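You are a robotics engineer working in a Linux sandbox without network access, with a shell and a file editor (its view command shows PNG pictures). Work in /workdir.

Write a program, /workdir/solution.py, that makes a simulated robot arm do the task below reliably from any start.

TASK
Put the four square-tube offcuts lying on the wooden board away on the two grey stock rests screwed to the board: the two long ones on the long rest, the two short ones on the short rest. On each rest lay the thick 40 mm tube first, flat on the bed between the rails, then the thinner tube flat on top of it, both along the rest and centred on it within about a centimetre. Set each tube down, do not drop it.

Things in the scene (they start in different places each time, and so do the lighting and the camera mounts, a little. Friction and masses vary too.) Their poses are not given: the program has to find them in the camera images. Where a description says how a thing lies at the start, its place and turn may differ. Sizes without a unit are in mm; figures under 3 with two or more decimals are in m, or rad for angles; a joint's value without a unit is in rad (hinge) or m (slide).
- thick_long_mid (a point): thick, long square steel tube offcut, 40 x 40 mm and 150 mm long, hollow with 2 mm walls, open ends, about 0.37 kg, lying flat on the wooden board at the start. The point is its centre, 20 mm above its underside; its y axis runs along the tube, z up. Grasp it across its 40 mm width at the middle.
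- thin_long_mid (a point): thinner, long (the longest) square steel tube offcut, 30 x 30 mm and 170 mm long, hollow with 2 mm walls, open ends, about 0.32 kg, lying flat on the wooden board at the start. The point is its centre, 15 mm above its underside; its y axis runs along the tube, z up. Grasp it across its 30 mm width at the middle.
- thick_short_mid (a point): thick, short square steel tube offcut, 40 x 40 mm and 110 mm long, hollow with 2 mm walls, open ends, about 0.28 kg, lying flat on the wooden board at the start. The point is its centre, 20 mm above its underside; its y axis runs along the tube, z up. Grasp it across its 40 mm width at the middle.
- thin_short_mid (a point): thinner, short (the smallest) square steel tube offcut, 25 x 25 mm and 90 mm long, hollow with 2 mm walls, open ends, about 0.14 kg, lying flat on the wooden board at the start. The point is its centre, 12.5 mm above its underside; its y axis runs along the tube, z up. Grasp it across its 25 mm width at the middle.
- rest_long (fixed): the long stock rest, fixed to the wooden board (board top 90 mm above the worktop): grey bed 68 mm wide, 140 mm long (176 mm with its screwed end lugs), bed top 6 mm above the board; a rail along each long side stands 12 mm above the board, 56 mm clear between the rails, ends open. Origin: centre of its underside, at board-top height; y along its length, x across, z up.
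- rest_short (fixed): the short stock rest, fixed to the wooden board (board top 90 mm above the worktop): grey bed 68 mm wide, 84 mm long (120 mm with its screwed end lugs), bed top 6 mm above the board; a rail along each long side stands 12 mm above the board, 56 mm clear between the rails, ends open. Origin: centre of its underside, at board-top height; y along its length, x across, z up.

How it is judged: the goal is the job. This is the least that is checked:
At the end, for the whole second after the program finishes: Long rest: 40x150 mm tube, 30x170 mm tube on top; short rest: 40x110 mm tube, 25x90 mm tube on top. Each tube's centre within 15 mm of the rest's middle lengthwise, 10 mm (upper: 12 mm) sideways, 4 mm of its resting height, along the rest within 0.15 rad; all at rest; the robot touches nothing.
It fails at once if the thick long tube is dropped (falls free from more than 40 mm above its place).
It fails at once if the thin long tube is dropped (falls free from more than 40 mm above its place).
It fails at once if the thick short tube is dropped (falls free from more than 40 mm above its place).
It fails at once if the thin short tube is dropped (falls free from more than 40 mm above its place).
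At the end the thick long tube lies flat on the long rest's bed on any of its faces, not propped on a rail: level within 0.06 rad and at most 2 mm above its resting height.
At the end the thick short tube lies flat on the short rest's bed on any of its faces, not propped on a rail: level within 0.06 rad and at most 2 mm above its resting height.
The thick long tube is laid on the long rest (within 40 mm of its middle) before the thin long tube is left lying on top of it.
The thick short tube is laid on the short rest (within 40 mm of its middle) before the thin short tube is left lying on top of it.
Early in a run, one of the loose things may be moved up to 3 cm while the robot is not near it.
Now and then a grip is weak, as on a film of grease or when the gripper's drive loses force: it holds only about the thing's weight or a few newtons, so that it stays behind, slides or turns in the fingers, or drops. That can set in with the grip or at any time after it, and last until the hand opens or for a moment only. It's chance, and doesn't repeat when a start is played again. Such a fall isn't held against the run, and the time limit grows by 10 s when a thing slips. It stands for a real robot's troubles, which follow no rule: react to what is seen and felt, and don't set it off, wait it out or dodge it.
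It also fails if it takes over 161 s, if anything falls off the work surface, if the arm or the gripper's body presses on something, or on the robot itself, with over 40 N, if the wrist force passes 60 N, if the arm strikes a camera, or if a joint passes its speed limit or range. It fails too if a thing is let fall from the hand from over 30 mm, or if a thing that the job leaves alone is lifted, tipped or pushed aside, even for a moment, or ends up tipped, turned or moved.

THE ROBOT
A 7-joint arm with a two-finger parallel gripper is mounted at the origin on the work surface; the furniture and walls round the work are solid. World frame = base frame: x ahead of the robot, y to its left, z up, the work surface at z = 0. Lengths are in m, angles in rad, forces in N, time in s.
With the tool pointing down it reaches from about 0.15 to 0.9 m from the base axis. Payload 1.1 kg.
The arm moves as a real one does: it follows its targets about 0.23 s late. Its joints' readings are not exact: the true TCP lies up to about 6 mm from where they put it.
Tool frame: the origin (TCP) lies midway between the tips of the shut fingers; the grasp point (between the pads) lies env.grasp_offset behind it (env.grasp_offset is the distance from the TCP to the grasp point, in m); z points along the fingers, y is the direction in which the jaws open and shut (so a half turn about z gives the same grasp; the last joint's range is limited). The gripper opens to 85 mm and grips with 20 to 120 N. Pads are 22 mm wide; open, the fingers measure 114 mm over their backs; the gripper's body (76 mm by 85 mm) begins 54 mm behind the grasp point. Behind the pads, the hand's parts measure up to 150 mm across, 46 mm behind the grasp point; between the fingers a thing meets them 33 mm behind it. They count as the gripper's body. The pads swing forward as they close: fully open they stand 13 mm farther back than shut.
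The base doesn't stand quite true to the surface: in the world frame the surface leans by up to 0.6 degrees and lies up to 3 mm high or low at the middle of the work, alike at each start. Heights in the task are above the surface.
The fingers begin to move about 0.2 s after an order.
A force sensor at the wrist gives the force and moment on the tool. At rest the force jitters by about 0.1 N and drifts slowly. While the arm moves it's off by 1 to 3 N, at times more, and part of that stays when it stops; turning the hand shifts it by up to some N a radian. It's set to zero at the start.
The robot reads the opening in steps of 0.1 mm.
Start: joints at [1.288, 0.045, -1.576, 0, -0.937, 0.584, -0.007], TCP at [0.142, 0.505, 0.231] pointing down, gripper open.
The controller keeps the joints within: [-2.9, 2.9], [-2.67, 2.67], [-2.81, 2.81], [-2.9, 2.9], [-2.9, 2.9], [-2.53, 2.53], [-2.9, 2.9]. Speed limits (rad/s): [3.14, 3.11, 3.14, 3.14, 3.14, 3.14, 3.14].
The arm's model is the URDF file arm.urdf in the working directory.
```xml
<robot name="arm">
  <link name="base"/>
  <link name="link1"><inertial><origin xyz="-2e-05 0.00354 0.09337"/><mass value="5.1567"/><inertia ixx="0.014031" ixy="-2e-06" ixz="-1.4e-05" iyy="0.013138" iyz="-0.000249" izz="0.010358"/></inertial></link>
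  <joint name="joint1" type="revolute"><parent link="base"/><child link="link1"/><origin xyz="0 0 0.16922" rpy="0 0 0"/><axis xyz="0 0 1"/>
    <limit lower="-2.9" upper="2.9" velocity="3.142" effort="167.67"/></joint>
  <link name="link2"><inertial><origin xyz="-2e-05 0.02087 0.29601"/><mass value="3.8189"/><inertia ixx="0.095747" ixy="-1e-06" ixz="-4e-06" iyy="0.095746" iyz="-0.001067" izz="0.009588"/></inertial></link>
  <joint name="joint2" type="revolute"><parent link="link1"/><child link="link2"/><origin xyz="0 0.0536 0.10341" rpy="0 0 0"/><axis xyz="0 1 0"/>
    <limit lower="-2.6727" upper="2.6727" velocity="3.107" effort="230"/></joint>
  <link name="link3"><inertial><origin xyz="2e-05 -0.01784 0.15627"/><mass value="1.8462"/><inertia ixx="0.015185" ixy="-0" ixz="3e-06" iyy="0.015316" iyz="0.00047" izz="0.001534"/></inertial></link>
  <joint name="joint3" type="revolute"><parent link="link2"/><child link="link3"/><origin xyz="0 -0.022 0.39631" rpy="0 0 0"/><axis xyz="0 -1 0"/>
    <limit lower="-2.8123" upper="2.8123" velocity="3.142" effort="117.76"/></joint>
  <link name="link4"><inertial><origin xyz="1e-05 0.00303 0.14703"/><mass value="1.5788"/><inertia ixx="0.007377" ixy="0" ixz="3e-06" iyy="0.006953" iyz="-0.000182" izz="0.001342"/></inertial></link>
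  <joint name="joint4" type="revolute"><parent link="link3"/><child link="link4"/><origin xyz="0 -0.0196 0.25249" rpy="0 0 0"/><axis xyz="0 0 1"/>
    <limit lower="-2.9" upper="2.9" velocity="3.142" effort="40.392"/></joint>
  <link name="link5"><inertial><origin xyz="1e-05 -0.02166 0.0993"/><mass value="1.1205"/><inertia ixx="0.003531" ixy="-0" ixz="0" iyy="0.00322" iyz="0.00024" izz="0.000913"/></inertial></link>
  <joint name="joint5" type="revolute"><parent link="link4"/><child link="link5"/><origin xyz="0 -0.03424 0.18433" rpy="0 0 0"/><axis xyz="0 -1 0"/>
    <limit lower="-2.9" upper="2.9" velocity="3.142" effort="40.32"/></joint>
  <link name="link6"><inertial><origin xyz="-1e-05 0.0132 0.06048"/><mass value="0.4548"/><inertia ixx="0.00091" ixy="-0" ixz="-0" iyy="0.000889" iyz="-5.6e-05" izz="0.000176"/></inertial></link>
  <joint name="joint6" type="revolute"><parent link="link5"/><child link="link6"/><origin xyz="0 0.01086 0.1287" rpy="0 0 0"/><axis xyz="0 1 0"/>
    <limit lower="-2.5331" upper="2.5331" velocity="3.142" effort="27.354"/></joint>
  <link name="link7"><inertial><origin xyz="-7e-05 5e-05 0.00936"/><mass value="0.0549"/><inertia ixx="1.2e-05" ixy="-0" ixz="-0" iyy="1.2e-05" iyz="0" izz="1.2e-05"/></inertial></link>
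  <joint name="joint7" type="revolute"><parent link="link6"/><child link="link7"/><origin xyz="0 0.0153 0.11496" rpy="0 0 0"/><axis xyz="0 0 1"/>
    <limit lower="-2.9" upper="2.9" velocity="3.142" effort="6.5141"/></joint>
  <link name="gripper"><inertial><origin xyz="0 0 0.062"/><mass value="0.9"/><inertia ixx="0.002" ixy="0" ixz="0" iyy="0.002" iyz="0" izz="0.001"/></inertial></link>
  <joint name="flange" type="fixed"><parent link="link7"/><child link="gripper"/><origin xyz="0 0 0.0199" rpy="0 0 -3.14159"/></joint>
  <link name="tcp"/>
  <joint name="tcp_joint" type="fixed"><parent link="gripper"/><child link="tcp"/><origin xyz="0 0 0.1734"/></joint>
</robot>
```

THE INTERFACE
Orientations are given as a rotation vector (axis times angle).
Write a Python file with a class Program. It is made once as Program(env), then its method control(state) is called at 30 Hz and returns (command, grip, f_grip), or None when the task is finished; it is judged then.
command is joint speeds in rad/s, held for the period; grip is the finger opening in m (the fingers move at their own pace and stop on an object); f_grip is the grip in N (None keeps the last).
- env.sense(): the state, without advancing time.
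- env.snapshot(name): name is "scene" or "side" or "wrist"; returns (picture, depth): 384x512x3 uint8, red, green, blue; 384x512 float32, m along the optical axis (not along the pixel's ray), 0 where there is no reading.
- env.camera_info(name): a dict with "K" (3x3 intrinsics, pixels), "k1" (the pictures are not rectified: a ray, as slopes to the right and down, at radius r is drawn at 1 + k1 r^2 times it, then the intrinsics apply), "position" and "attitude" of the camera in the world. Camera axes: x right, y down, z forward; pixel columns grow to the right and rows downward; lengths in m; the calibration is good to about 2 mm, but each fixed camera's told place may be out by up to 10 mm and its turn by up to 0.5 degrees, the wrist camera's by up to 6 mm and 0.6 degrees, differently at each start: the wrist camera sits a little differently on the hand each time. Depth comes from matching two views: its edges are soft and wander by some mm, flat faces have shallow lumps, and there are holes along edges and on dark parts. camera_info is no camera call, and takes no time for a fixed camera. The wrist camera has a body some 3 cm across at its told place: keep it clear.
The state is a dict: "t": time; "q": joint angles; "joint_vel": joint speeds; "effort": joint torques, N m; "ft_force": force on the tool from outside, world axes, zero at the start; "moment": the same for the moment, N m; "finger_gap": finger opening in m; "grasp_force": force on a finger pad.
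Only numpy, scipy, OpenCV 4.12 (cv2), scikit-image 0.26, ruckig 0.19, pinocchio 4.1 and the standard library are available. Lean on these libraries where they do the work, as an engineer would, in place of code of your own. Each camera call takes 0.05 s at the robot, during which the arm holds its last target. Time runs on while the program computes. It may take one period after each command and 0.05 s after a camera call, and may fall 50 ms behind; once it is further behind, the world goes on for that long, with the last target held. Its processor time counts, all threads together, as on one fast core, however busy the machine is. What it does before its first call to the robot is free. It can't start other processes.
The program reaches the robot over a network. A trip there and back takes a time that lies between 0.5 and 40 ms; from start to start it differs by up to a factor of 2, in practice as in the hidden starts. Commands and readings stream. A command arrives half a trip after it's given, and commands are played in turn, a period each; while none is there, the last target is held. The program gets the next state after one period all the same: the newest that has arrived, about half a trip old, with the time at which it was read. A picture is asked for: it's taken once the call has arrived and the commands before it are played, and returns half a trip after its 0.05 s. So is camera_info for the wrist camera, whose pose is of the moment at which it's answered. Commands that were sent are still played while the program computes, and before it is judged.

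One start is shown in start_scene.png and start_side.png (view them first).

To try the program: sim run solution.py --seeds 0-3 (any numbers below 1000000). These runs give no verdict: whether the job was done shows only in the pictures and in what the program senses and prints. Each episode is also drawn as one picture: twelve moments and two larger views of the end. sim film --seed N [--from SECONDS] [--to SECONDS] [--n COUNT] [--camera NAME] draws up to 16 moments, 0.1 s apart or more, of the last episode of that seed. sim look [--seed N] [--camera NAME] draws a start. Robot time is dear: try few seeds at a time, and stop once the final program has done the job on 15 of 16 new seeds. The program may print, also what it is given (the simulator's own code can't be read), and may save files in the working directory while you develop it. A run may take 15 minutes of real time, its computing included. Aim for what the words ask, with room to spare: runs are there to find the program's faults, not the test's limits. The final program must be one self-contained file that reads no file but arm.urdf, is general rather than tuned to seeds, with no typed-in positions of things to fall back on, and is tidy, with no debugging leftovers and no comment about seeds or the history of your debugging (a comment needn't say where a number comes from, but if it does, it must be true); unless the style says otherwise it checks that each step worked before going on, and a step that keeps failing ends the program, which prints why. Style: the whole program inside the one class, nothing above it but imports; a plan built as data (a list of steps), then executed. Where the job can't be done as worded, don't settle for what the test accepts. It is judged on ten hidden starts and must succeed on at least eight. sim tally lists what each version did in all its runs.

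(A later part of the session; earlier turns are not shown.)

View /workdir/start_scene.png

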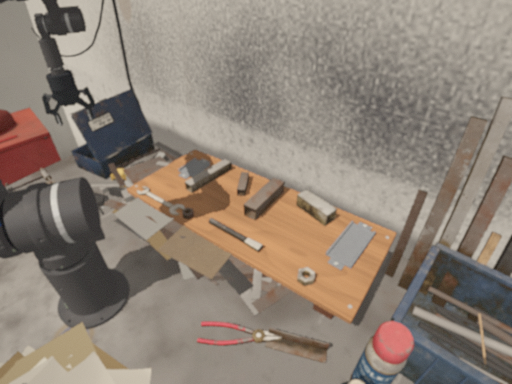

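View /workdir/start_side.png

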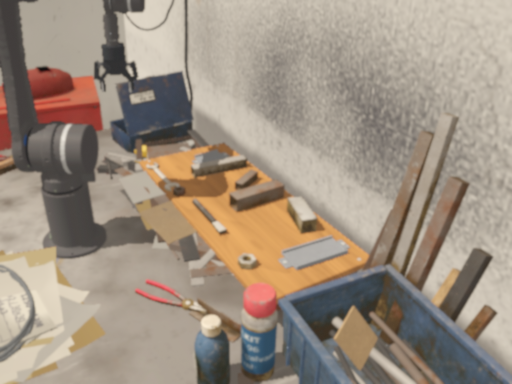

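```bash
cd /workdir; cat > solution.py <<'E'
import itertools
from types import SimpleNamespace as Record

import cv2
import numpy as np
import pinocchio as pin
import ruckig
from scipy import ndimage
from scipy.optimize import least_squares
from scipy.spatial.transform import Rotation


class Program:
    """Stacks four square-tube offcuts on two stock rests.

    The fixed cameras find the board and what stands round it; all else is measured with the
    wrist camera, which is first calibrated on the finger pads. The job is a list of steps
    (_make_plan). Each step is a generator of joint speeds that checks its own result and raises
    Setback if it has to be tried again.

    A pose is [x, y, z, yaw, pitch, roll]. With all angles zero, its x axis points ahead and its
    z axis down. A tube's or a rest's x axis runs along it, as the hand's does when it grasps.
    """

    class Setback(Exception):
        """A step did not work and may be tried again."""

    class Failure(Exception):
        """The job cannot go on."""

    # The things: tubes as (width, length), rests as (bed length, length over the lugs).
    TUBES = {"thick long": (0.040, 0.150), "thin long": (0.030, 0.170),
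             "thick short": (0.040, 0.110), "thin short": (0.025, 0.090)}
    RESTS = {"long": (0.140, 0.176), "short": (0.084, 0.120)}
    REST_WIDTH, LUG_WIDTH, BED_HEIGHT = 0.068, 0.034, 0.006
    BOARD_HEIGHT = 0.090
    WOOD_CHROMA = 0.16

    # The hand.
    FULL_OPENING, PAD_WIDTH, FINGER_THICKNESS, PAD_SWING = 0.085, 0.022, 0.0145, 0.013
    GRIP_FORCE = 40.0

    # The arm.
    PERIOD, LAG = 1 / 30, 0.23
    MAX_JOINT_SPEED, MAX_WRIST_TURN = 2.6, 2.6
    TRAVEL_SPEED, CARRY_SPEED, NEAR_SPEED, TOUCH_SPEED = 0.35, 0.25, 0.04, 0.008
    BUMP_FORCE, TOUCH_FORCE = 10.0, 2.0

    # Heights of the TCP above the board, and how far it stands back from what it looks at.
    SURVEY_HEIGHT, LOOK_HEIGHT, LOOK_SETBACK = 0.24, 0.15, 0.035
    # Room under a carried tube, and under one that is about to be set down.
    CARRY_CLEARANCE, HOVER_CLEARANCE = 0.030, 0.012

    # A tube counts as stowed within these errors: along, across, height, turn, tilt.
    TOLERANCE = np.array([0.007, 0.005, 0.0025, 0.06, 0.04])
    TRIES = 5

    def __init__(self, env):
        self.model = pin.buildModelFromUrdf("arm.urdf")
        self.data = self.model.createData()
        self.tcp_frame = self.model.getFrameId("tcp")
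        self.env = env
        self.state = env.sense()
        self.q_target = np.array(self.state["q"], float)
        self.posture = self.q_target.copy()
        start = self._forward(self.q_target)
        self.pose = self._pose_of(start.translation, start.rotation)
        self.opening = self.FULL_OPENING

        self.wrist = None         # lens and mount of the wrist camera
        self.board = None         # its middle, the yaw that faces across it, its size
        self.surroundings = None  # points of the tall things round the board
        self.rests = {}           # name -> pose of the middle of its bed
        self.tubes = {name: Record(name=name, width=width, length=length, top=None, height=None,
                                   origin=None, doubted=False)
                      for name, (width, length) in self.TUBES.items()}
        self.speeds = self._execute(self._make_plan())

    def control(self, state):
        self.state = state
        speeds = next(self.speeds, None)
        return None if speeds is None else (speeds, self.opening, self.GRIP_FORCE)

    # ------------------------------------------------------------------ the plan

    def _make_plan(self):
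        """The steps as (action, arguments). The tallest stack is built last."""
        return [
            (self._find_board, ()),
            (self._calibrate_wrist_camera, ()),
            (self._survey, ()),
            (self._measure_rest, ("short",)),
            (self._measure_rest, ("long",)),
            (self._stow, ("thick long", "long")),
            (self._stow, ("thick short", "short")),
            (self._stow, ("thin short", "short", "thick short")),
            (self._stow, ("thin long", "long", "thick long")),
            (self._inspect_stack, ("thin long", "long", "thick long")),
            (self._inspect_stack, ("thin short", "short", "thick short")),
        ]

    def _execute(self, plan):
        try:
            for action, arguments in plan:
                yield from self._attempt(action, *arguments)
            self._report("done: all four tubes are stowed")
        except self.Failure as failure:
            self._report(f"giving up: {failure}")

    def _attempt(self, action, *arguments):
        label = f"{action.__name__.strip('_').replace('_', ' ')} {' / '.join(arguments)}".strip()
        for _ in range(self.TRIES):
            try:
                yield from action(*arguments)
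                return
            except self.Setback as setback:
                self._report(f"{label}: {setback}")
                yield from self._rise()
        raise self.Failure(f"'{label}' failed {self.TRIES} times")

    def _report(self, text):
        print(f"[{self.state['t']:5.1f} s] {text}")

    # ------------------------------------------------------------------ the steps

    def _find_board(self):
        """Finds the board, and the tall things round it, with the fixed cameras."""
        yield from self._settle()
        wood, everything = [], []
        for name in ("scene", "side"):
            info = self.env.camera_info(name)
            picture, depth = self.env.snapshot(name)
            seen = depth > 0
            points = Rotation.from_rotvec(info["attitude"]).apply(
                self._rays(info, depth.shape)[seen] * depth[seen, None]) + info["position"]
            level = np.abs(points[:, 2] - self.BOARD_HEIGHT) < 0.015
            wood.append(points[level & self._is_wood(picture)[seen], :2])
            everything.append(points[::3])
        wood, everything = np.vstack(wood), np.vstack(everything)
        if len(wood) < 2000:
            raise self.Setback("the board is not in view")
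        cells = ((wood - wood.min(0)) / 0.01).astype(int)
        counts = np.zeros(cells.max(0) + 1)
        np.add.at(counts, tuple(cells.T), 1)
        regions = ndimage.label(counts >= 2)[0][tuple(cells.T)]
        wood = wood[regions == np.bincount(regions[regions > 0]).argmax()]
        middle, size, angle = cv2.minAreaRect(wood.astype(np.float32))
        yaw = np.radians(angle) + (np.pi / 2 if size[0] > size[1] else 0)
        yaw += np.pi * np.round((np.arctan2(middle[1], middle[0]) - yaw) / np.pi)
        self.board = Record(pose=np.array([*middle, self.BOARD_HEIGHT, yaw, 0, 0]),
                            size=np.sort(size))
        local = self._to_local(self.board.pose, everything)
        near = (np.abs(local[:, :2]) < self.board.size / 2 + 0.13).all(1)
        self.surroundings = everything[near & (local[:, 2] < -0.07)]

    def _calibrate_wrist_camera(self):
        """Shifts the camera's told mount so that the open pads are seen where they must be."""
        self.opening = self.FULL_OPENING
        yield from self._rise(self.SURVEY_HEIGHT + 0.03)
        yield from self._settle()
        info = self.env.camera_info("wrist")
        told = pin.SE3(Rotation.from_rotvec(info["attitude"]).as_matrix(),
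                       np.array(info["position"], float))
        mount = self._forward(self.state["q"]).actInv(told)
        depth = self.env.snapshot("wrist")[1]
        rays = self._rays(info, depth.shape)
        points = (rays * depth[..., None])[depth > 0] @ mount.rotation.T + mount.translation
        mount.translation = mount.translation - self._pad_offset(points)
        self.wrist = Record(K=info["K"], k1=info["k1"], rays=rays, mount=mount)

    def _survey(self):
        """Looks over the whole board for the tubes, and for the rests if they are not known."""
        stations = [self._shifted(self.board.pose, 0, share * self.board.size[1], -self.SURVEY_HEIGHT)
                    for share in (-0.3, 0, 0.3)]
        if self._distance(stations[-1], self.pose) < self._distance(stations[0], self.pose):
            stations.reverse()
        wanted = [name for name in self.RESTS if name not in self.rests]
        best = {}
        for station in stations:
            view = yield from self._view_from(station)
            sightings = {**self._find_tubes(view), **self._find_rests(view, wanted)}
            for name, sighting in sightings.items():
                if name not in best or sighting.score > best[name].score:
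                    best[name] = sighting
        for name, sighting in best.items():
            if name in self.tubes:
                self.tubes[name].top, self.tubes[name].height = sighting.pose, sighting.height
            else:
                self.rests[name] = sighting.pose
        missing = [f"{name} tube" for name, tube in self.tubes.items() if tube.top is None]
        missing += [f"{name} rest" for name in self.RESTS if name not in self.rests]
        if missing:
            raise self.Setback("not found: " + ", ".join(missing))

    def _measure_rest(self, name):
        """Measures a rest from close by, with the hand turned as it will be to lay the tubes."""
        rough = self.rests[name]
        rough = self._facing(rough, np.arctan2(rough[1], rough[0]))[0]
        view = yield from self._view_from(self._look_pose(rough))
        sighting = self._find_rests(view, [name], rough).get(name)
        if sighting is None:
            del self.rests[name]
            yield from self._attempt(self._survey)
            raise self.Setback("the rest is not where it was seen")
        self.rests[name] = self._turned_towards(sighting.pose, rough[3])

    def _stow(self, name, rest, lower=None):
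        """Brings a tube to its place on a rest, or on the lower tube there, unless it lies there."""
        tube = self.tubes[name]
        place = self._place(rest, lower)
        view = yield from self._locate(tube, place[3])
        if not self._is_stowed(tube, rest, lower):
            if lower and self.tubes[lower].doubted:
                yield from self._check_lower(tube, rest, self.tubes[lower], view)
                view = yield from self._locate(tube, place[3])
            yield from self._transfer(tube, view, place)
            yield from self._locate(tube, place[3])
        errors = self._errors(tube, rest, lower)
        text = ("{:+.1f} mm along, {:+.1f} mm across, {:+.1f} mm high, ".format(*errors[:3] * 1000)
                + "turned {:+.3f}, tilted {:.3f}".format(*errors[3:]))
        if not self._is_stowed(tube, rest, lower):
            raise self.Setback(f"it lies badly: {text}")
        tube.doubted = False
        self._report(f"{name} tube is in place: {text}")

    def _inspect_stack(self, name, rest, lower):
        """Takes a last look at a stack and rebuilds what is out of place."""
        tube = self.tubes[name]
        view = yield from self._locate(tube, self.rests[rest][3])
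        if self._is_stowed(tube, rest, lower) and self._shows_beneath(view, self.tubes[lower], rest):
            return
        self.tubes[lower].doubted = True
        yield from self._check_lower(tube, rest, self.tubes[lower], view)
        yield from self._attempt(self._stow, name, rest, lower)

    def _check_lower(self, tube, rest, lower, view):
        """Makes sure of a lower tube, first taking the upper one away if that hides a fault."""
        covered = self._distance(tube.top, lower.top) < lower.length / 2 and tube.height > lower.height
        if covered and self._shows_beneath(view, lower, rest):
            lower.doubted = False
            return
        if covered:
            self._report(f"taking the {tube.name} tube off to put the {lower.name} tube right")
            yield from self._transfer(tube, view, self._facing(tube.origin, self.pose[3])[0])
        yield from self._attempt(self._stow, lower.name, rest)

    # ------------------------------------------------------------------ where tubes belong

    def _place(self, rest, lower):
        """The pose of the middle of a stowed tube's underside."""
        return self._shifted(self.rests[rest], 0, 0, -self.tubes[lower].width if lower else 0)

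    def _errors(self, tube, rest, lower):
        centre = self._shifted(tube.top, 0, 0, tube.width / 2)
        along, across, _ = self._to_local(self.rests[rest], centre[:3])
        height = self.BED_HEIGHT + tube.width + (self.tubes[lower].width if lower else 0)
        turn = self._turned_towards(tube.top, self.rests[rest][3])[3] - self.rests[rest][3]
        return np.array([along, across, tube.height - height, turn, np.hypot(*tube.top[4:])])

    def _is_stowed(self, tube, rest, lower):
        return bool((np.abs(self._errors(tube, rest, lower)) <= self.TOLERANCE).all())

    def _shows_beneath(self, view, lower, rest):
        """Whether what shows of a covered tube's top lies within that tube's place."""
        level = view.flat & (np.abs(view.height - self.BED_HEIGHT - lower.width) < 0.003)
        local = np.abs(self._to_local(self.rests[rest], view.points[level])[:, :2])
        beyond = (local - [lower.length / 2, lower.width / 2] - self.TOLERANCE[:2]).max(1)
        return np.sum((beyond > 0.001) & (beyond < 0.015)) < 30

    # ------------------------------------------------------------------ handling a tube

    def _locate(self, tube, yaw):
        """Measures a tube from straight above, searching if it has gone. Returns the view."""
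        for misses in (0, 1):
            for _ in range(3):
                look = self._look_pose(self._facing(tube.top, yaw)[0])
                view = yield from self._view_from(look)
                sighting = self._find_tubes(view).get(tube.name)
                if sighting is None:
                    break
                tube.top = self._turned_towards(sighting.pose, look[3])
                tube.height = sighting.height
                if self._distance(self._look_pose(tube.top), look) < 0.02:
                    return view
            if misses == 0:
                yield from self._attempt(self._survey)
        raise self.Setback(f"the {tube.name} tube cannot be found")

    def _transfer(self, tube, view, place):
        """Picks up a tube that has just been located and sets it down with its underside at place."""
        source = self._shifted(tube.top, 0, 0, tube.width)
        lay_flat = np.hypot(*source[4:]) < 0.05
        source[4:] = 0
        if tube.origin is None:
            tube.origin = source
        grasp = self._choose_grasp(tube, view, place[3])
        yield from self._grasp(tube, grasp)
        yield from self._carry(tube, self.pose + [0, 0, 0.02, 0, 0, 0], 0.08)
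        hold = yield from self._measure_hold(tube)
        if lay_flat and (hold is None or self._has_slid(grasp.hold, hold)):
            yield from self._set_down(tube, grasp.hold, self._turned_towards(source, self.pose[3]))
            raise self.Setback("the tube slid in the fingers and was put back")
        hold = hold or grasp.hold
        yield from self._carry_over(tube, hold, place)
        yield from self._set_down(tube, hold, place)

    def _choose_grasp(self, tube, view, yaw):
        """The grasp nearest to the tube's middle that leaves the hand room."""
        top = tube.top.copy()
        if np.hypot(*top[4:]) < 0.05:
            top[4:] = 0
        points = view.points[view.flat][::3]
        local = self._to_local(top, points)
        own = (np.abs(local) < [tube.length / 2 + 0.004, tube.width / 2 + 0.004, 0.005]).all(1)
        near = (np.abs(local[:, :2]) < [tube.length / 2 + 0.05, 0.09]).all(1)
        points = points[near & ~own & (local[:, 2] < tube.width + 0.002)]

        full_depth = 0.6 * tube.width + 0.002
        options = []
        for (order, facing), share, depth in itertools.product(
                enumerate(self._facing(top, yaw)), (0, 0.07, -0.07, 0.14, -0.14, 0.22, -0.22, -0.3),
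                (full_depth, full_depth - 0.006, 0.009)):
            if tube.length * (0.5 - share) > 0.032:
                cost = 0.1 * abs(share) * tube.length + 0.25 * (full_depth - depth) + 0.002 * order
                options.append((cost, facing, share * tube.length, depth))
        best, enough = None, 0.006
        for cost, facing, shift, depth in sorted(options, key=lambda option: option[0]):
            if best and best.merit >= enough - cost:
                break
            reach = depth + self._pad_setback(tube.width)
            pose = self._shifted(facing, shift, 0, reach)
            local = self._to_local(pose, points)
            for play in (0.010, 0.008, 0.006, 0.005, 0.004, 0.003, 0.002):
                room = min(self._hand_room(local, tube.width, tube.width + 2 * play), play, enough)
                if best is None or room - cost > best.merit:
                    hold = Record(centre=np.array([-shift, 0, tube.width / 2 - reach]), pitch=0.0)
                    best = Record(pose=pose, opening=tube.width + 2 * play, hold=hold, room=room,
                                  merit=room - cost)
        if best.room < 0:
            raise self.Setback(f"there is no room for the fingers beside the {tube.name} tube")
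        return best

    def _grasp(self, tube, grasp):
        self.opening = grasp.opening
        yield from self._move(self._shifted(grasp.pose, 0, 0, -0.085))
        yield from self._settle(0.05)
        bumped = self._force_guard(self.BUMP_FORCE)
        for distance, speed in ((0.038, 0.15), (0, self.NEAR_SPEED)):
            if (yield from self._move(self._shifted(grasp.pose, 0, 0, -distance), speed, bumped)):
                raise self.Setback("the fingers met something on the way down")
        yield from self._settle(0.02)
        yield from self._set_fingers(0.0)
        gap, force = self.state["finger_gap"], self.state["grasp_force"]
        if abs(gap - tube.width) > 0.003 or force < self.GRIP_FORCE / 3:
            yield from self._set_fingers(grasp.opening)
            raise self.Setback(f"poor grip: {gap * 1000:.1f} mm, {force:.0f} N")

    def _carry(self, tube, goal, speed, force=None):
        """Moves a held tube. Returns True if stopped by a force; raises Setback if it is lost."""
        pressed = self._force_guard(force or self.BUMP_FORCE, 1 if force else 3)

        def lost():
            return self.state["finger_gap"] < tube.width - 0.005

        stopped = yield from self._move(goal, speed, lambda: lost() or pressed())
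        if lost():
            self._lose(tube)
        return stopped

    def _lose(self, tube):
        """Notes where a tube fell, and that it may have knocked the others."""
        tube.top = np.array([*self.pose[:2], tube.top[2], self.pose[3], 0, 0])
        for other in self.tubes.values():
            if self._distance(other.top, tube.top) < other.length / 2 + tube.length:
                other.doubted = True
        raise self.Setback("the tube slipped out of the fingers")

    def _carry_over(self, tube, hold, place):
        """Takes a held tube to above place, clear of the tubes on the way."""
        goal = self._hand_pose(tube, hold, place)
        way = np.linspace(self.pose[:2], goal[:2], 30)
        tallest = max([0.02] + [
            other.height + other.length / 2 * abs(np.sin(other.top[4]))
            for other in self.tubes.values()
            if other is not tube and np.linalg.norm(way - other.top[:2], axis=1).min()
            < (other.length + tube.length) / 2 + 0.04])
        goal[2] += self.BOARD_HEIGHT + tallest + self.CARRY_CLEARANCE - place[2]
        for _ in range(3):
            goal[2] = max(goal[2], self.pose[2])
            raised = np.r_[self.pose[:2], goal[2], self.pose[3:]]
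            if not ((yield from self._carry(tube, raised, self.CARRY_SPEED))
                    or (yield from self._carry(tube, goal, self.CARRY_SPEED))):
                return
            self._report(f"the {tube.name} tube bumped into something; going higher")
            goal[2] += 0.03
        raise self.Failure(f"the way of the {tube.name} tube is blocked")

    def _set_down(self, tube, hold, place):
        """Lowers a held tube until it is felt to rest, allowing for how it sits in the hand."""
        seen = yield from self._measure_hold(tube)
        if seen:
            hold = seen
            hover = self._hand_pose(tube, hold, place) + [0, 0, self.HOVER_CLEARANCE, 0, 0, 0]
            yield from self._carry(tube, hover, 0.08)
            hold = (yield from self._measure_hold(tube)) or hold
        goal = self._hand_pose(tube, hold, place)
        if self._distance(goal, self.pose) > 0.002 or abs(goal[4] - self.pose[4]) > 0.02:
            yield from self._carry(tube, np.r_[goal[:2], self.pose[2], goal[3:]], self.NEAR_SPEED)
            yield from self._settle()
        goal[2] -= 0.005
        touched = yield from self._carry(tube, goal, self.TOUCH_SPEED, self.TOUCH_FORCE)
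        if not touched:
            after = yield from self._measure_hold(tube)
            if after and after.centre[2] > hold.centre[2] - 0.001:
                goal[2] -= 0.008
                touched = yield from self._carry(tube, goal, self.TOUCH_SPEED, self.TOUCH_FORCE)
                if not touched and place[2] - self.BOARD_HEIGHT > 0.02:
                    raise self.Failure(f"nothing bears the {tube.name} tube where it should lie")
        yield from self._set_fingers(tube.width + 0.011)
        tube.top = self._shifted(place, 0, 0, -tube.width)
        tube.height = tube.top[2] - self.BOARD_HEIGHT
        yield from self._move(self._shifted(self.pose, 0, 0, -0.045), 0.12)

    def _hand_pose(self, tube, hold, place):
        """The hand's pose at which the held tube lies level with its underside at place."""
        pitch = np.clip(-hold.pitch, -0.5, 0.5) if abs(hold.pitch) > 0.03 else 0.0
        centre = np.r_[place[:2], place[2] + tube.width / 2, place[3], pitch, 0]
        return self._shifted(centre, *-hold.centre)

    @staticmethod
    def _has_slid(before, after):
        return after.centre[2] - before.centre[2] > 0.005 or abs(after.pitch - before.pitch) > 0.1

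    def _pad_setback(self, opening):
        return self.PAD_SWING * (opening / self.FULL_OPENING) ** 2.5

    def _hand_room(self, local, width, opening):
        """Least distance of points (tool frame) from the space that the hand sweeps coming down."""
        half, setback = opening / 2, self._pad_setback(width)
        boxes = [  # x from, x to, |y| from, |y| to, foremost z
            (-0.011, 0.011, width / 2, half + self.FINGER_THICKNESS, -setback),  # fingers
            (-0.020, 0.020, -1, half + 0.027, -0.046 - setback),                 # knuckles
            (-0.020, 0.020, -1, 0.075, -0.064),                                  # links
            (-0.040, 0.040, -1, 0.045, -0.072),                                  # body
            (0.0, 0.092, -1, 0.032, -0.125),                                     # camera
        ]
        x, y, z = local[:, 0], np.abs(local[:, 1]), local[:, 2]
        room = np.inf
        for x0, x1, y0, y1, front in boxes:
            room = np.minimum(room, np.maximum.reduce([x0 - x, x - x1, y0 - y, y - y1, z - front]))
        return np.partition(room, 3)[3] if len(local) > 3 else np.inf

    def _facing(self, pose, yaw):
        """The ways that the hand can face along a thing, best first: near yaw, clear of the walls."""
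        nearest = self._turned_towards(pose, yaw)
        bearing = np.arctan2(pose[1], pose[0])
        options = [self._turned_towards(pose, nearest[3] + turn) for turn in (0, -np.pi, np.pi)]
        options = [option for option in options if abs(option[3] - bearing) < self.MAX_WRIST_TURN]
        clear = [option for option in options if self._hand_room(
            self._to_local(option, self.surroundings), 0, self.FULL_OPENING) > 0.015]
        return clear or options

    def _look_pose(self, thing):
        level = np.r_[thing[:2], self.BOARD_HEIGHT, thing[3], 0, 0]
        return self._shifted(level, -self.LOOK_SETBACK, 0, -self.LOOK_HEIGHT)

    # ------------------------------------------------------------------ moving

    def _move(self, goal, speed=TRAVEL_SPEED, stop=None):
        """Moves straight to goal. If stop() comes true, ends where the arm then was and returns True."""
        path = self._trajectory((self.pose, np.zeros(6), np.zeros(6)), goal, speed)
        run_out = self.LAG if speed <= self.NEAR_SPEED else 0
        time, stopped = 0.0, False
        while time < path.duration + run_out:
            if stop and not stopped and stop():
                felt_at = path.at_time(np.clip(time - self.LAG, 0, path.duration))[0]
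                path = self._trajectory(path.at_time(min(time, path.duration)), felt_at, self.TRAVEL_SPEED, 2.5)
                time, stopped, run_out = 0.0, True, 0
            time += self.PERIOD
            self.pose = np.array(path.at_time(min(time, path.duration))[0])
            speeds = (self._inverse(self.pose) - self.q_target) / self.PERIOD
            speeds /= max(1.0, np.abs(speeds).max() / self.MAX_JOINT_SPEED)
            self.q_target = self.q_target + speeds * self.PERIOD
            yield speeds
        return stopped

    @staticmethod
    def _trajectory(start, goal, speed, haste=1.0):
        request = ruckig.InputParameter(6)
        request.current_position, request.current_velocity, request.current_acceleration = map(list, start)
        request.target_position = list(goal)
        request.max_velocity = [speed] * 3 + [1.3, 0.6, 0.6]
        request.max_acceleration = [0.8 * haste] * 3 + [3.0 * haste] * 3
        request.max_jerk = [5.0 * haste ** 2] * 3 + [18.0 * haste ** 2] * 3
        request.synchronization = ruckig.Synchronization.Phase
        path = ruckig.Trajectory(6)
        ruckig.Ruckig(6).calculate(request, path)
        return path

    def _rise(self, height=LOOK_HEIGHT):
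        """Goes straight up, if the hand is lower than height above the board."""
        if self.pose[2] < self.BOARD_HEIGHT + height - 0.001:
            yield from self._move(np.r_[self.pose[:2], self.BOARD_HEIGHT + height, self.pose[3:]])

    def _settle(self, joint_speed=0.012):
        for tick in range(45):
            if tick * self.PERIOD > self.LAG and np.abs(self.state["joint_vel"]).max() < joint_speed:
                return
            yield np.zeros(7)

    def _set_fingers(self, opening):
        """Orders an opening and waits until the fingers have stopped."""
        self.opening = opening
        gaps = []
        while len(gaps) < 14 or (np.ptp(gaps[-5:]) > 0.0003 and len(gaps) < 60):
            yield np.zeros(7)
            gaps.append(self.state["finger_gap"])

    def _force_guard(self, limit, ticks=1):
        """A test for the wrist force having been more than limit away from now, ticks times running."""
        zero, count = np.array(self.state["ft_force"]), 0

        def exceeded():
            nonlocal count
            count = count + 1 if np.linalg.norm(self.state["ft_force"] - zero) > limit else 0
            return count >= ticks

        return exceeded

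    def _forward(self, q):
        pin.framesForwardKinematics(self.model, self.data, np.asarray(q, float))
        return self.data.oMf[self.tcp_frame].copy()

    def _inverse(self, pose):
        """Joint angles for a pose near the present one; joint 6 keeps its starting angle."""
        q, attitude = self.q_target.copy(), self._attitude(pose)
        for _ in range(3):
            tcp = self._forward(q)
            error = np.r_[pose[:3] - tcp.translation, pin.log3(attitude @ tcp.rotation.T),
                          self.posture[5] - q[5]]
            jacobian = pin.computeFrameJacobian(self.model, self.data, q, self.tcp_frame,
                                                pin.LOCAL_WORLD_ALIGNED)
            q += np.linalg.solve(np.vstack([jacobian, np.eye(7)[5]]), error)
        if (np.abs(q) > self.model.upperPositionLimit - 0.03).any() or np.abs(q - self.q_target).max() > 0.5:
            raise self.Failure(f"the arm cannot reach {np.round(pose, 3)}")
        return q

    # ------------------------------------------------------------------ poses

    @staticmethod
    def _attitude(pose):
        return pin.rpy.rpyToMatrix(pose[5], pose[4], pose[3]) * [1, -1, -1]

    @staticmethod
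    def _pose_of(position, attitude):
        return np.r_[position, pin.rpy.matrixToRpy(attitude * [1, -1, -1])[::-1]]

    def _shifted(self, pose, x, y, z):
        return np.r_[pose[:3] + self._attitude(pose) @ [x, y, z], pose[3:]]

    def _to_local(self, pose, points):
        return (points - pose[:3]) @ self._attitude(pose)

    @staticmethod
    def _turned_towards(pose, yaw):
        """The pose after as many half turns about its z axis as bring it nearest to yaw."""
        turns = round((yaw - pose[3]) / np.pi)
        return np.r_[pose[:3], pose[3] + turns * np.pi, pose[4:] * (-1) ** turns]

    @staticmethod
    def _distance(first, second):
        return np.linalg.norm(first[:2] - second[:2])

    # ------------------------------------------------------------------ seeing

    @staticmethod
    def _rays(info, shape):
        """Each pixel's ray in the camera frame, of unit depth."""
        pixels = np.dstack(np.meshgrid(np.arange(shape[1]), np.arange(shape[0]))).astype(float)
        slopes = cv2.undistortPoints(pixels.reshape(-1, 1, 2), np.array(info["K"], float),
                                     np.array([info["k1"], 0, 0, 0]))
        return np.dstack([slopes.reshape(*shape, 2), np.ones(shape)])

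    def _is_wood(self, picture):
        colour = picture.astype(np.float32)
        return colour[..., 0] - colour[..., 2] > self.WOOD_CHROMA * (colour.sum(2) + 10)

    @staticmethod
    def _mode(values, spread=0.001):
        """The middle of the densest cluster of values."""
        values = np.sort(values)
        ends = np.searchsorted(values, values + 2 * spread)
        first = np.argmax(ends - np.arange(len(values)))
        return np.median(values[first:ends[first]])

    def _pad_offset(self, points):
        """How far from their true place the open pads appear in points (tool frame)."""
        half, back = self.state["finger_gap"] / 2, -self.PAD_SWING - 2 * self.env.grasp_offset
        offset = np.zeros(3)
        for axis in (1, 0, 2, 1, 0, 2):
            x, y, z = (points - offset).T
            readings = []
            for side in (1, -1):
                outside = side * y - half
                beside = (z > back + 0.008) & (z < back + 0.028)
                if axis == 1:    # the gripping face
                    values = side * outside[beside & (np.abs(x) < 0.008) & (np.abs(outside) < 0.010)]
                elif axis == 0:  # the edge that faces the camera
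                    values = x[beside & (np.abs(outside - 0.003) < 0.002) & (np.abs(x) < 0.022)]
                    values = values - self.PAD_WIDTH / 2
                else:            # the end that faces the wrist
                    values = z[(np.abs(outside - 0.001) < 0.002) & (np.abs(x - 0.005) < 0.004)
                               & (np.abs(z - back) < 0.009)] - back
                if len(values) >= 15:
                    readings.append(self._mode(values))
            if not readings:
                raise self.Setback("the finger pads are not seen")
            offset[axis] += np.mean(readings)
        if np.abs(offset).max() > 0.011:
            raise self.Setback("the finger pads are not seen where they could be")
        return offset

    @staticmethod
    def _fit_plane(points):
        """A point on, and the upward normal of, the plane through most of the points."""
        kept = points
        for limit in (0.006, 0.003, 0.0015, 0.0015):
            centre = kept.mean(0)
            normal = np.linalg.eigh(np.cov(kept.T))[1][:, 0]
            distance = np.abs((points - centre) @ normal)
            kept = points[distance <= max(limit, np.median(distance))]
        return centre, normal * np.sign(normal[2])

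    def _view_from(self, pose):
        """Takes the empty hand to pose and returns what the wrist camera sees there."""
        if self._distance(pose, self.pose) > 0.05:
            yield from self._rise(self.LOOK_HEIGHT - 0.03)
        self.opening = self.FULL_OPENING if self.state["finger_gap"] < 0.02 else self.opening
        yield from self._move(pose)
        yield from self._settle()
        return self._make_view(self._forward(self.state["q"]), *self.env.snapshot("wrist"))

    def _make_view(self, tcp, picture, depth):
        """Per pixel: world point, height above the board, and whether it is wood or faces up."""
        camera = tcp * self.wrist.mount
        known = (depth > 0).astype(np.float32)
        weight = cv2.GaussianBlur(known, (0, 0), 1.0)
        depth = cv2.GaussianBlur(depth, (0, 0), 1.0) / np.maximum(weight, 1e-6)
        points = (self.wrist.rays * depth[..., None]) @ camera.rotation.T + camera.translation
        hand = (weight < 0.05) | (depth < 0.16)
        hand = cv2.dilate(hand.astype(np.uint8), np.ones((5, 5), np.uint8)) > 0
        normals = np.cross(cv2.Sobel(points, -1, 1, 0), cv2.Sobel(points, -1, 0, 1))
        flat = ~hand & (np.abs(normals[..., 2]) > 0.72 * np.linalg.norm(normals, axis=2))
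        wood = self._is_wood(picture)
        board = points[flat & wood & (np.abs(points[..., 2] - self.BOARD_HEIGHT) < 0.016)]
        if len(board) < 2000:
            raise self.Setback("the wrist camera does not see the board")
        centre, normal = self._fit_plane(board[::10])
        return Record(camera=camera, points=points, height=(points - centre) @ normal, hand=hand,
                      flat=flat, wood=wood, board_point=centre, board_normal=normal)

    def _find_tubes(self, view):
        """Sightings, by name, of the tubes whose top faces are wholly in view."""
        patches, count = ndimage.label(view.flat & (view.height > 0.015) & (view.height < 0.12))
        rim = np.pad(view.hand[3:-3, 3:-3], 3, constant_values=True)
        cut = set(np.unique(patches[cv2.dilate(rim.astype(np.uint8), np.ones((3, 3), np.uint8)) > 0]))
        sizes = np.bincount(patches.ravel())
        found = {}
        for index in range(1, count + 1):
            if sizes[index] > 500 and index not in cut:
                for name, sighting in self._tubes_in_patch(view, patches == index).items():
                    if name not in found or sighting.score > found[name].score:
                        found[name] = sighting
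        return found

    def _tubes_in_patch(self, view, patch):
        """Explains an upward-facing patch as one tube's top, or as several that touch."""
        centre, normal = self._fit_plane(view.points[patch])
        if normal[2] < 0.7:
            return {}
        plane = np.r_[centre, 0, np.arctan2(normal[0], normal[2]), -np.arcsin(normal[1])]
        above = (view.points - centre) @ normal
        grown = cv2.dilate(patch.astype(np.uint8), np.ones((9, 9), np.uint8)) > 0
        labels = np.where(above > 0.008, 0, np.where(grown & (above > -0.008), 1, -1))
        reach = np.abs(self._to_local(plane, view.points[patch])[:, :2]).max(0) + 0.02
        chart = self._chart(view, labels, plane, reach)
        spots = chart.spots[chart.labels > 0.5]
        if len(spots) < 100:
            return {}
        _, size, angle = cv2.minAreaRect(spots.astype(np.float32))
        angles = None
        if len(spots) * chart.cell ** 2 > 0.85 * size[0] * size[1]:
            angles = [np.radians(angle + (90 if size[0] < size[1] else 0))]

        found = {}
        for name, (width, length) in self.TUBES.items():
            if np.sum(chart.labels > 0.5) * chart.cell ** 2 < 0.8 * width * length:
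                continue
            match = self._match(chart, [(length, width)], angles)
            if match.filled > 0.9 and match.score > 0.55:
                height = (match.pose[:3] - view.board_point) @ view.board_normal
                if height > width - 0.004:
                    found[name] = Record(pose=match.pose, height=height, score=match.score)
                    chart.labels[match.distance < 0.001] = -1
        return found if np.sum(chart.labels > 0.5) < 0.15 * len(spots) else {}

    def _find_rests(self, view, names, near=None):
        """Sightings, by name, of rests: low grey outlines on the wood, anywhere or near a pose."""
        if not names:
            return {}
        low = ~view.hand & (np.abs(view.height - 0.005) < 0.011)
        labels = np.where(low & view.wood, -1, np.where(low & (view.height > 0.0015), 1, 0))
        plane = (self.board.pose if near is None else near).copy()
        plane[2] += self.BED_HEIGHT - (plane[:3] - view.board_point) @ view.board_normal
        reach = self.board.size / 2 + 0.02 if near is None else np.array([0.12, 0.07])
        chart = self._chart(view, labels, plane, reach)
        found = {}
        for name in names:
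            bed, overall = self.RESTS[name]
            match = self._match(chart, [(bed, self.REST_WIDTH), (overall, self.LUG_WIDTH)],
                                None if near is None else [0.0])
            if match.score > 0.6:
                match.pose[2] += self.BED_HEIGHT - (match.pose[:3] - view.board_point) @ view.board_normal
                found[name] = match
                chart.labels[match.distance < 0.003] = 0
        return found

    def _chart(self, view, labels, plane, reach, cell=0.002):
        """Maps pixel labels (1 inside, -1 outside, 0 unknown) onto a grid in a pose's xy plane."""
        spots = np.dstack(np.meshgrid(*(np.arange(-half, half, cell) for half in reach)))
        world = plane[:3] + spots @ self._attitude(plane)[:, :2].T
        seen = (world - view.camera.translation) @ view.camera.rotation
        slopes = seen[..., :2] / seen[..., 2:]
        slopes *= 1 + self.wrist.k1 * (slopes ** 2).sum(2, keepdims=True)
        pixels = slopes * np.diag(self.wrist.K)[:2] + self.wrist.K[:2, 2]
        smooth = cv2.GaussianBlur(labels.astype(np.float32), (0, 0), 0.7)
        return Record(plane=plane, spots=spots, cell=cell,
                      labels=cv2.remap(smooth, pixels.astype(np.float32), None, cv2.INTER_LINEAR))

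    def _match(self, chart, rectangles, angles=None):
        """Fits an outline, a union of centred rectangles, to a chart: a search, then a refinement."""
        def distance(spots, x, y, angle):
            cos, sin = np.cos(angle), np.sin(angle)
            local = np.abs((spots - [x, y]) @ np.array([[cos, -sin], [sin, cos]]))
            return np.minimum.reduce([np.maximum(local[..., 0] - length / 2, local[..., 1] - width / 2)
                                      for length, width in rectangles])

        def weights(outside):
            inner, ring = outside < -0.001, (outside > 0.002) & (outside < 0.009)
            return (inner / max(inner.sum(), 1) - ring / max(ring.sum(), 1)).astype(np.float32) / 2

        steps = int((np.max(rectangles) / 2 + 0.015) / chart.cell)
        window = np.dstack(np.meshgrid(*[np.arange(-steps, steps + 1) * chart.cell] * 2))
        guesses = []
        for angle in np.radians(np.arange(0, 180, 5)) if angles is None else angles:
            scores = cv2.filter2D(chart.labels, -1, weights(distance(window, 0, 0, angle)),
                                  borderType=cv2.BORDER_CONSTANT)
            _, score, _, (column, row) = cv2.minMaxLoc(scores)
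            guesses.append((score, *chart.spots[row, column], angle))
        guess = max(guesses)[1:]
        edge = (np.abs(distance(chart.spots, *guess)) < 0.010) & (chart.labels != 0)
        if edge.sum() > 20:
            spots, labels = chart.spots[edge], chart.labels[edge]
            guess = least_squares(lambda fit: np.tanh(distance(spots, *fit) / 0.002) + labels,
                                  guess, x_scale=[0.001, 0.001, 0.02], max_nfev=20).x
        outside = distance(chart.spots, *guess)
        attitude = self._attitude(chart.plane) @ pin.rpy.rpyToMatrix(0, 0, guess[2])
        return Record(pose=self._pose_of(self._shifted(chart.plane, *guess[:2], 0)[:3], attitude),
                      score=float((weights(outside) * chart.labels).sum()), distance=outside,
                      filled=np.sum(chart.labels[outside < 0] > -0.5) * chart.cell ** 2 / np.prod(rectangles[0]))

    def _measure_hold(self, tube):
        """The held tube's centre (tool frame) and pitch in the hand, or None if it is not seen."""
        yield from self._settle(0.03)
        depth = self.env.snapshot("wrist")[1]
        if self.state["finger_gap"] < tube.width - 0.005:
            self._lose(tube)
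        mount = self.wrist.mount
        x, y, z = ((self.wrist.rays * depth[..., None])[depth > 0] @ mount.rotation.T + mount.translation).T
        strip = (np.abs(y) < tube.width / 2 - 0.005) & (x > 0.021) & (x < tube.length) & (z < 0.08)
        x, z = x[strip], z[strip]
        on_top = (x < 0.030) & (z < 0.015)
        for limit, extent in ((0.002, 0.035), (0.002, 0.05), (0.0015, 0.08), (0.0015, 1), (0.003, 1)):
            if on_top.sum() < 50:
                return None
            slope, level = np.polyfit(x[on_top], z[on_top], 1)
            on_top = (np.abs(z - slope * x - level) < limit) & (x < extent)
        along, down = np.array([[1, 0, slope], [-slope, 0, 1]]) / np.hypot(1, slope)
        end = np.percentile(x[on_top], 99.7)
        centre = [end, 0, slope * end + level] - along * tube.length / 2 + down * tube.width / 2
        if abs(centre[0]) > 0.4 * tube.length or abs(slope) > 1.2:
            return None
        return Record(centre=centre, pitch=np.arctan(slope))
E
cat > dev/off.py <<'E'
import sys,glob,pickle,time,numpy as np,cv2
sys.path.insert(0,'/workdir')
from solution import *
np.set_printoptions(precision=4,suppress=True,linewidth=200)
class Env:
    grasp_offset=0.0187
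    def __init__(s,shots): s.S=shots; s.cur={x['name']:x for x in shots[:3]}
    def sense(s): x=s.cur['wrist']; return dict(t=0,q=x['q'],joint_vel=np.zeros(7),finger_gap=x['gap'],ft_force=np.zeros(3))
    def snapshot(s,n): return s.cur[n]['snap']
    def camera_info(s,n): return s.cur[n]['info']
if __name__=='__main__':
  for f in sorted(glob.glob('data/p1_*')):
    S=pickle.load(open(f,'rb'))['shots']; e=Env(S); p=Program(e)
    t=time.time(); list(p._find_board()); print(p.board,len(p.surroundings),time.time()-t)
    for s in S[2:8]:
        e.cur['wrist']=s; p.state=e.sense(); p.pose[2]=1; list(p._calibrate_wrist_camera()); print('mount',p.wrist.mount.translation*1000)
    for s in S[3:8]:
        t=time.time(); v=p._make_view(p._forward(s['q']),*s['snap']); t1=time.time()
        T=p._find_tubes(v); t2=time.time(); R=p._find_rests(v,['long','short']); t3=time.time()
        print(s['tag'],'%.2f %.2f %.2f'%(t1-t,t2-t1,t3-t2))
        for n,x in T.items():
            tb=p.tubes[n]; tb.top=x.pose; t=time.time(); g=p._choose_grasp(tb,v,0.2)
            print('   %-12s'%n,p._turned_towards(x.pose,0),'%.4f %.2f'%(x.height,x.score),'| room %.4f open %.3f'%(g.room,g.opening),g.hold.centre,'%.2f'%(time.time()-t))
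        for n,x in R.items(): print('   %-12s'%n,p._turned_towards(x.pose,0),'%.2f'%x.score)
E
OMP_NUM_THREADS=1 python3 dev/off.py
```

```text
namespace(pose=array([ 0.4538, -0.0481,  0.09  ,  0.285 ,  0.    ,  0.    ]), size=array([0.3251, 0.7788])) 36266 0.1221013069152832
mount [  75.0831   -8.4778 -141.8834]
mount [  75.0548   -8.5354 -141.9865]
mount [  75.1644   -8.4771 -142.0549]
mount [  75.1433   -8.4783 -142.0728]
mount [  75.1789   -8.4506 -141.97  ]
mount [  75.1269   -8.4376 -142.0584]
survey 0.08 0.05 0.51
   thin short   [ 0.4502 -0.0053  0.1131  0.9388 -0.0113  0.0025] 0.0250 0.99 | room 0.0060 open 0.045 [-0.      0.     -0.0051] 0.01
   thick short  [ 0.3637  0.2291  0.1303  0.4422 -0.0091  0.0112] 0.0403 0.98 | room 0.0060 open 0.060 [-0.     0.    -0.008] 0.01
   long         [ 0.4386  0.1499  0.0955  0.4911 -0.     -0.    ] 0.93
survey 0.06 0.04 0.48
   thin short   [ 0.4523 -0.008   0.1136  0.9262 -0.0148  0.0158] 0.0252 0.98 | room 0.0060 open 0.045 [-0.      0.     -0.0051] 0.02
   long         [ 0.4394  0.1502  0.0957  0.4975 -0.     -0.    ] 0.88
   short        [ 0.462  -0.1925  0.0929  0.2559 -0.      0.    ] 0.93
survey 0.05 0.04 0.48
   thin long    [ 0.5533 -0.3001  0.116   1.059  -0.0083  0.0019] 0.0301 0.99 | room 0.0060 open 0.050 [-0.     0.    -0.006] 0.02
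   long         [ 0.4551 -0.1948  0.0923  0.2424 -0.      0.    ] 0.65
close 0.06 0.05 0.50
   thin long    [ 0.5527 -0.2994  0.1165  1.0597 -0.009  -0.0021] 0.0301 0.98 | room 0.0060 open 0.050 [-0.     0.    -0.006] 0.02
   long         [ 0.4722 -0.1901  0.0929  0.241  -0.      0.    ] 0.65
close 0.06 0.02 0.50
   thin short   [ 0.4511 -0.0068  0.114   0.9351 -0.01    0.0041] 0.0251 1.00 | room 0.0060 open 0.045 [-0.      0.     -0.0051] 0.02
   long         [ 0.4381  0.1505  0.0962  0.5014 -0.     -0.    ] 0.86
namespace(pose=array([ 0.453 , -0.0392,  0.09  ,  0.3039,  0.    ,  0.    ]), size=array([0.3279, 0.7661])) 35726 0.10857176780700684
mount [  76.9393  -13.0392 -142.6756]
mount [  76.8268  -13.1198 -142.8138]
mount [  76.907   -13.1202 -142.7988]
mount [  76.8829  -13.0915 -142.8601]
mount [  76.8356  -13.1125 -142.7819]
mount [  76.8996  -13.0922 -142.7618]
survey 0.05 0.03 0.45
   thin short   [ 0.4885  0.0944  0.1176  1.3939 -0.0056 -0.0079] 0.0249 0.99 | room 0.0060 open 0.045 [-0.      0.     -0.0051] 0.02
   thin long    [ 0.4299  0.1084  0.1221  1.451  -0.0043 -0.0026] 0.0298 0.98 | room 0.0060 open 0.050 [-0.     0.    -0.006] 0.02
   long         [ 0.3989  0.2568  0.0985  0.0812 -0.      0.    ] 0.64
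survey 0.05 0.10 0.48
   thin short   [ 0.4931  0.0907  0.1163  1.3988 -0.0007 -0.0023] 0.0249 0.98 | room 0.0060 open 0.045 [-0.      0.     -0.0051] 0.02
   thick long   [ 0.5155 -0.0985  0.131  -1.3456 -0.0004  0.0078] 0.0399 0.97 | room 0.0060 open 0.056 [ 0.0105  0.     -0.008 ] 0.02
   thin long    [ 0.4341  0.1057  0.1208  1.4466 -0.0037 -0.0088] 0.0298 0.98 | room 0.0060 open 0.050 [-0.     0.    -0.006] 0.02
   thick short  [ 0.4315 -0.0955  0.1302 -0.8209 -0.0066  0.0087] 0.0398 0.98 | room 0.0060 open 0.060 [-0.     0.    -0.008] 0.02
   long         [ 0.4819 -0.2662  0.0965  0.1065 -0.      0.    ] 0.86
survey 0.06 0.04 0.45
   thick long   [ 0.5182 -0.1008  0.1289 -1.346  -0.001   0.0076] 0.0399 0.97 | room 0.0050 open 0.050 [-0.     0.    -0.008] 0.02
   thick short  [ 0.4336 -0.0985  0.1281 -0.8236 -0.0041  0.0064] 0.0398 0.97 | room 0.0060 open 0.060 [-0.     0.    -0.008] 0.02
   long         [ 0.4847 -0.2689  0.0945  0.1078 -0.      0.    ] 0.99
close 0.05 0.04 0.47
   thick short  [ 0.4325 -0.0974  0.128  -0.8194 -0.0038  0.0067] 0.0398 0.98 | room 0.0060 open 0.060 [-0.     0.    -0.008] 0.02
   long         [ 0.4836 -0.2678  0.0943  0.107  -0.      0.    ] 0.99
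close 0.05 0.05 0.53
   thin short   [ 0.4903  0.0932  0.1167  1.4009 -0.0045 -0.0112] 0.0249 0.95 | room 0.0060 open 0.045 [-0.      0.     -0.0051] 0.02
   thin long    [ 0.4312  0.1074  0.1212  1.4485 -0.0038 -0.009 ] 0.0299 0.99 | room 0.0060 open 0.050 [-0.     0.    -0.006] 0.02
   short        [ 0.4226  0.2551  0.0976  0.0954 -0.      0.    ] 0.79
namespace(pose=array([ 0.4469, -0.0475,  0.09  ,  0.2931,  0.    ,  0.    ]), size=array([0.3184, 0.7635])) 35327 0.10519671440124512
mount [  75.764   -14.5121 -140.7499]
mount [  75.73    -14.5013 -141.0219]
mount [  75.7177  -14.521  -140.9277]
mount [  75.7518  -14.5692 -140.9685]
mount [  75.7993  -14.5215 -140.809 ]
mount [  75.7546  -14.5414 -141.0456]
survey 0.05 0.06 0.52
   thin long    [ 0.4427  0.0139  0.1181  0.623  -0.0132  0.0117] 0.0300 0.99 | room 0.0060 open 0.050 [-0.     0.    -0.006] 0.02
   thin short   [ 0.4119  0.0968  0.1144 -0.4679  0.0046  0.0168] 0.0250 0.98 | room 0.0060 open 0.045 [-0.      0.     -0.0051] 0.02
   long         [ 0.3681  0.2713  0.098   0.3975 -0.     -0.    ] 0.65
survey 0.07 0.07 0.47
   thick long   [ 0.5276 -0.1904  0.1272  0.4482 -0.0094  0.0112] 0.0401 0.95 | room 0.0060 open 0.060 [-0.     0.    -0.008] 0.02
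   thin long    [ 0.4457  0.0105  0.1199  0.6241 -0.0116  0.0063] 0.0301 0.98 | room 0.0060 open 0.050 [-0.     0.    -0.006] 0.02
   thin short   [ 0.4132  0.0931  0.1158 -0.4664  0.003   0.0267] 0.0249 0.99 | room 0.0060 open 0.045 [-0.      0.     -0.0051] 0.02
survey 0.05 0.02 0.46
   thick long   [ 0.5287 -0.1934  0.128   0.4515 -0.0096  0.0111] 0.0401 0.94 | room 0.0060 open 0.060 [-0.     0.    -0.008] 0.02
   long         [ 0.5056 -0.3292  0.092   0.081  -0.      0.    ] 0.98
close 0.05 0.00 0.49
   long         [ 0.5053 -0.3286  0.0921  0.0802 -0.      0.    ] 0.97
close 0.06 0.06 0.49
   thin long    [ 0.4436  0.0111  0.1194  0.6236 -0.0118  0.0086] 0.0300 1.00 | room 0.0060 open 0.050 [-0.     0.    -0.006] 0.02
   thin short   [ 0.4122  0.094   0.1155 -0.4592  0.0042  0.016 ] 0.0250 0.99 | room 0.0060 open 0.045 [-0.      0.     -0.0051] 0.02
   short        [ 0.3773  0.2708  0.099   0.397  -0.     -0.    ] 0.68
```

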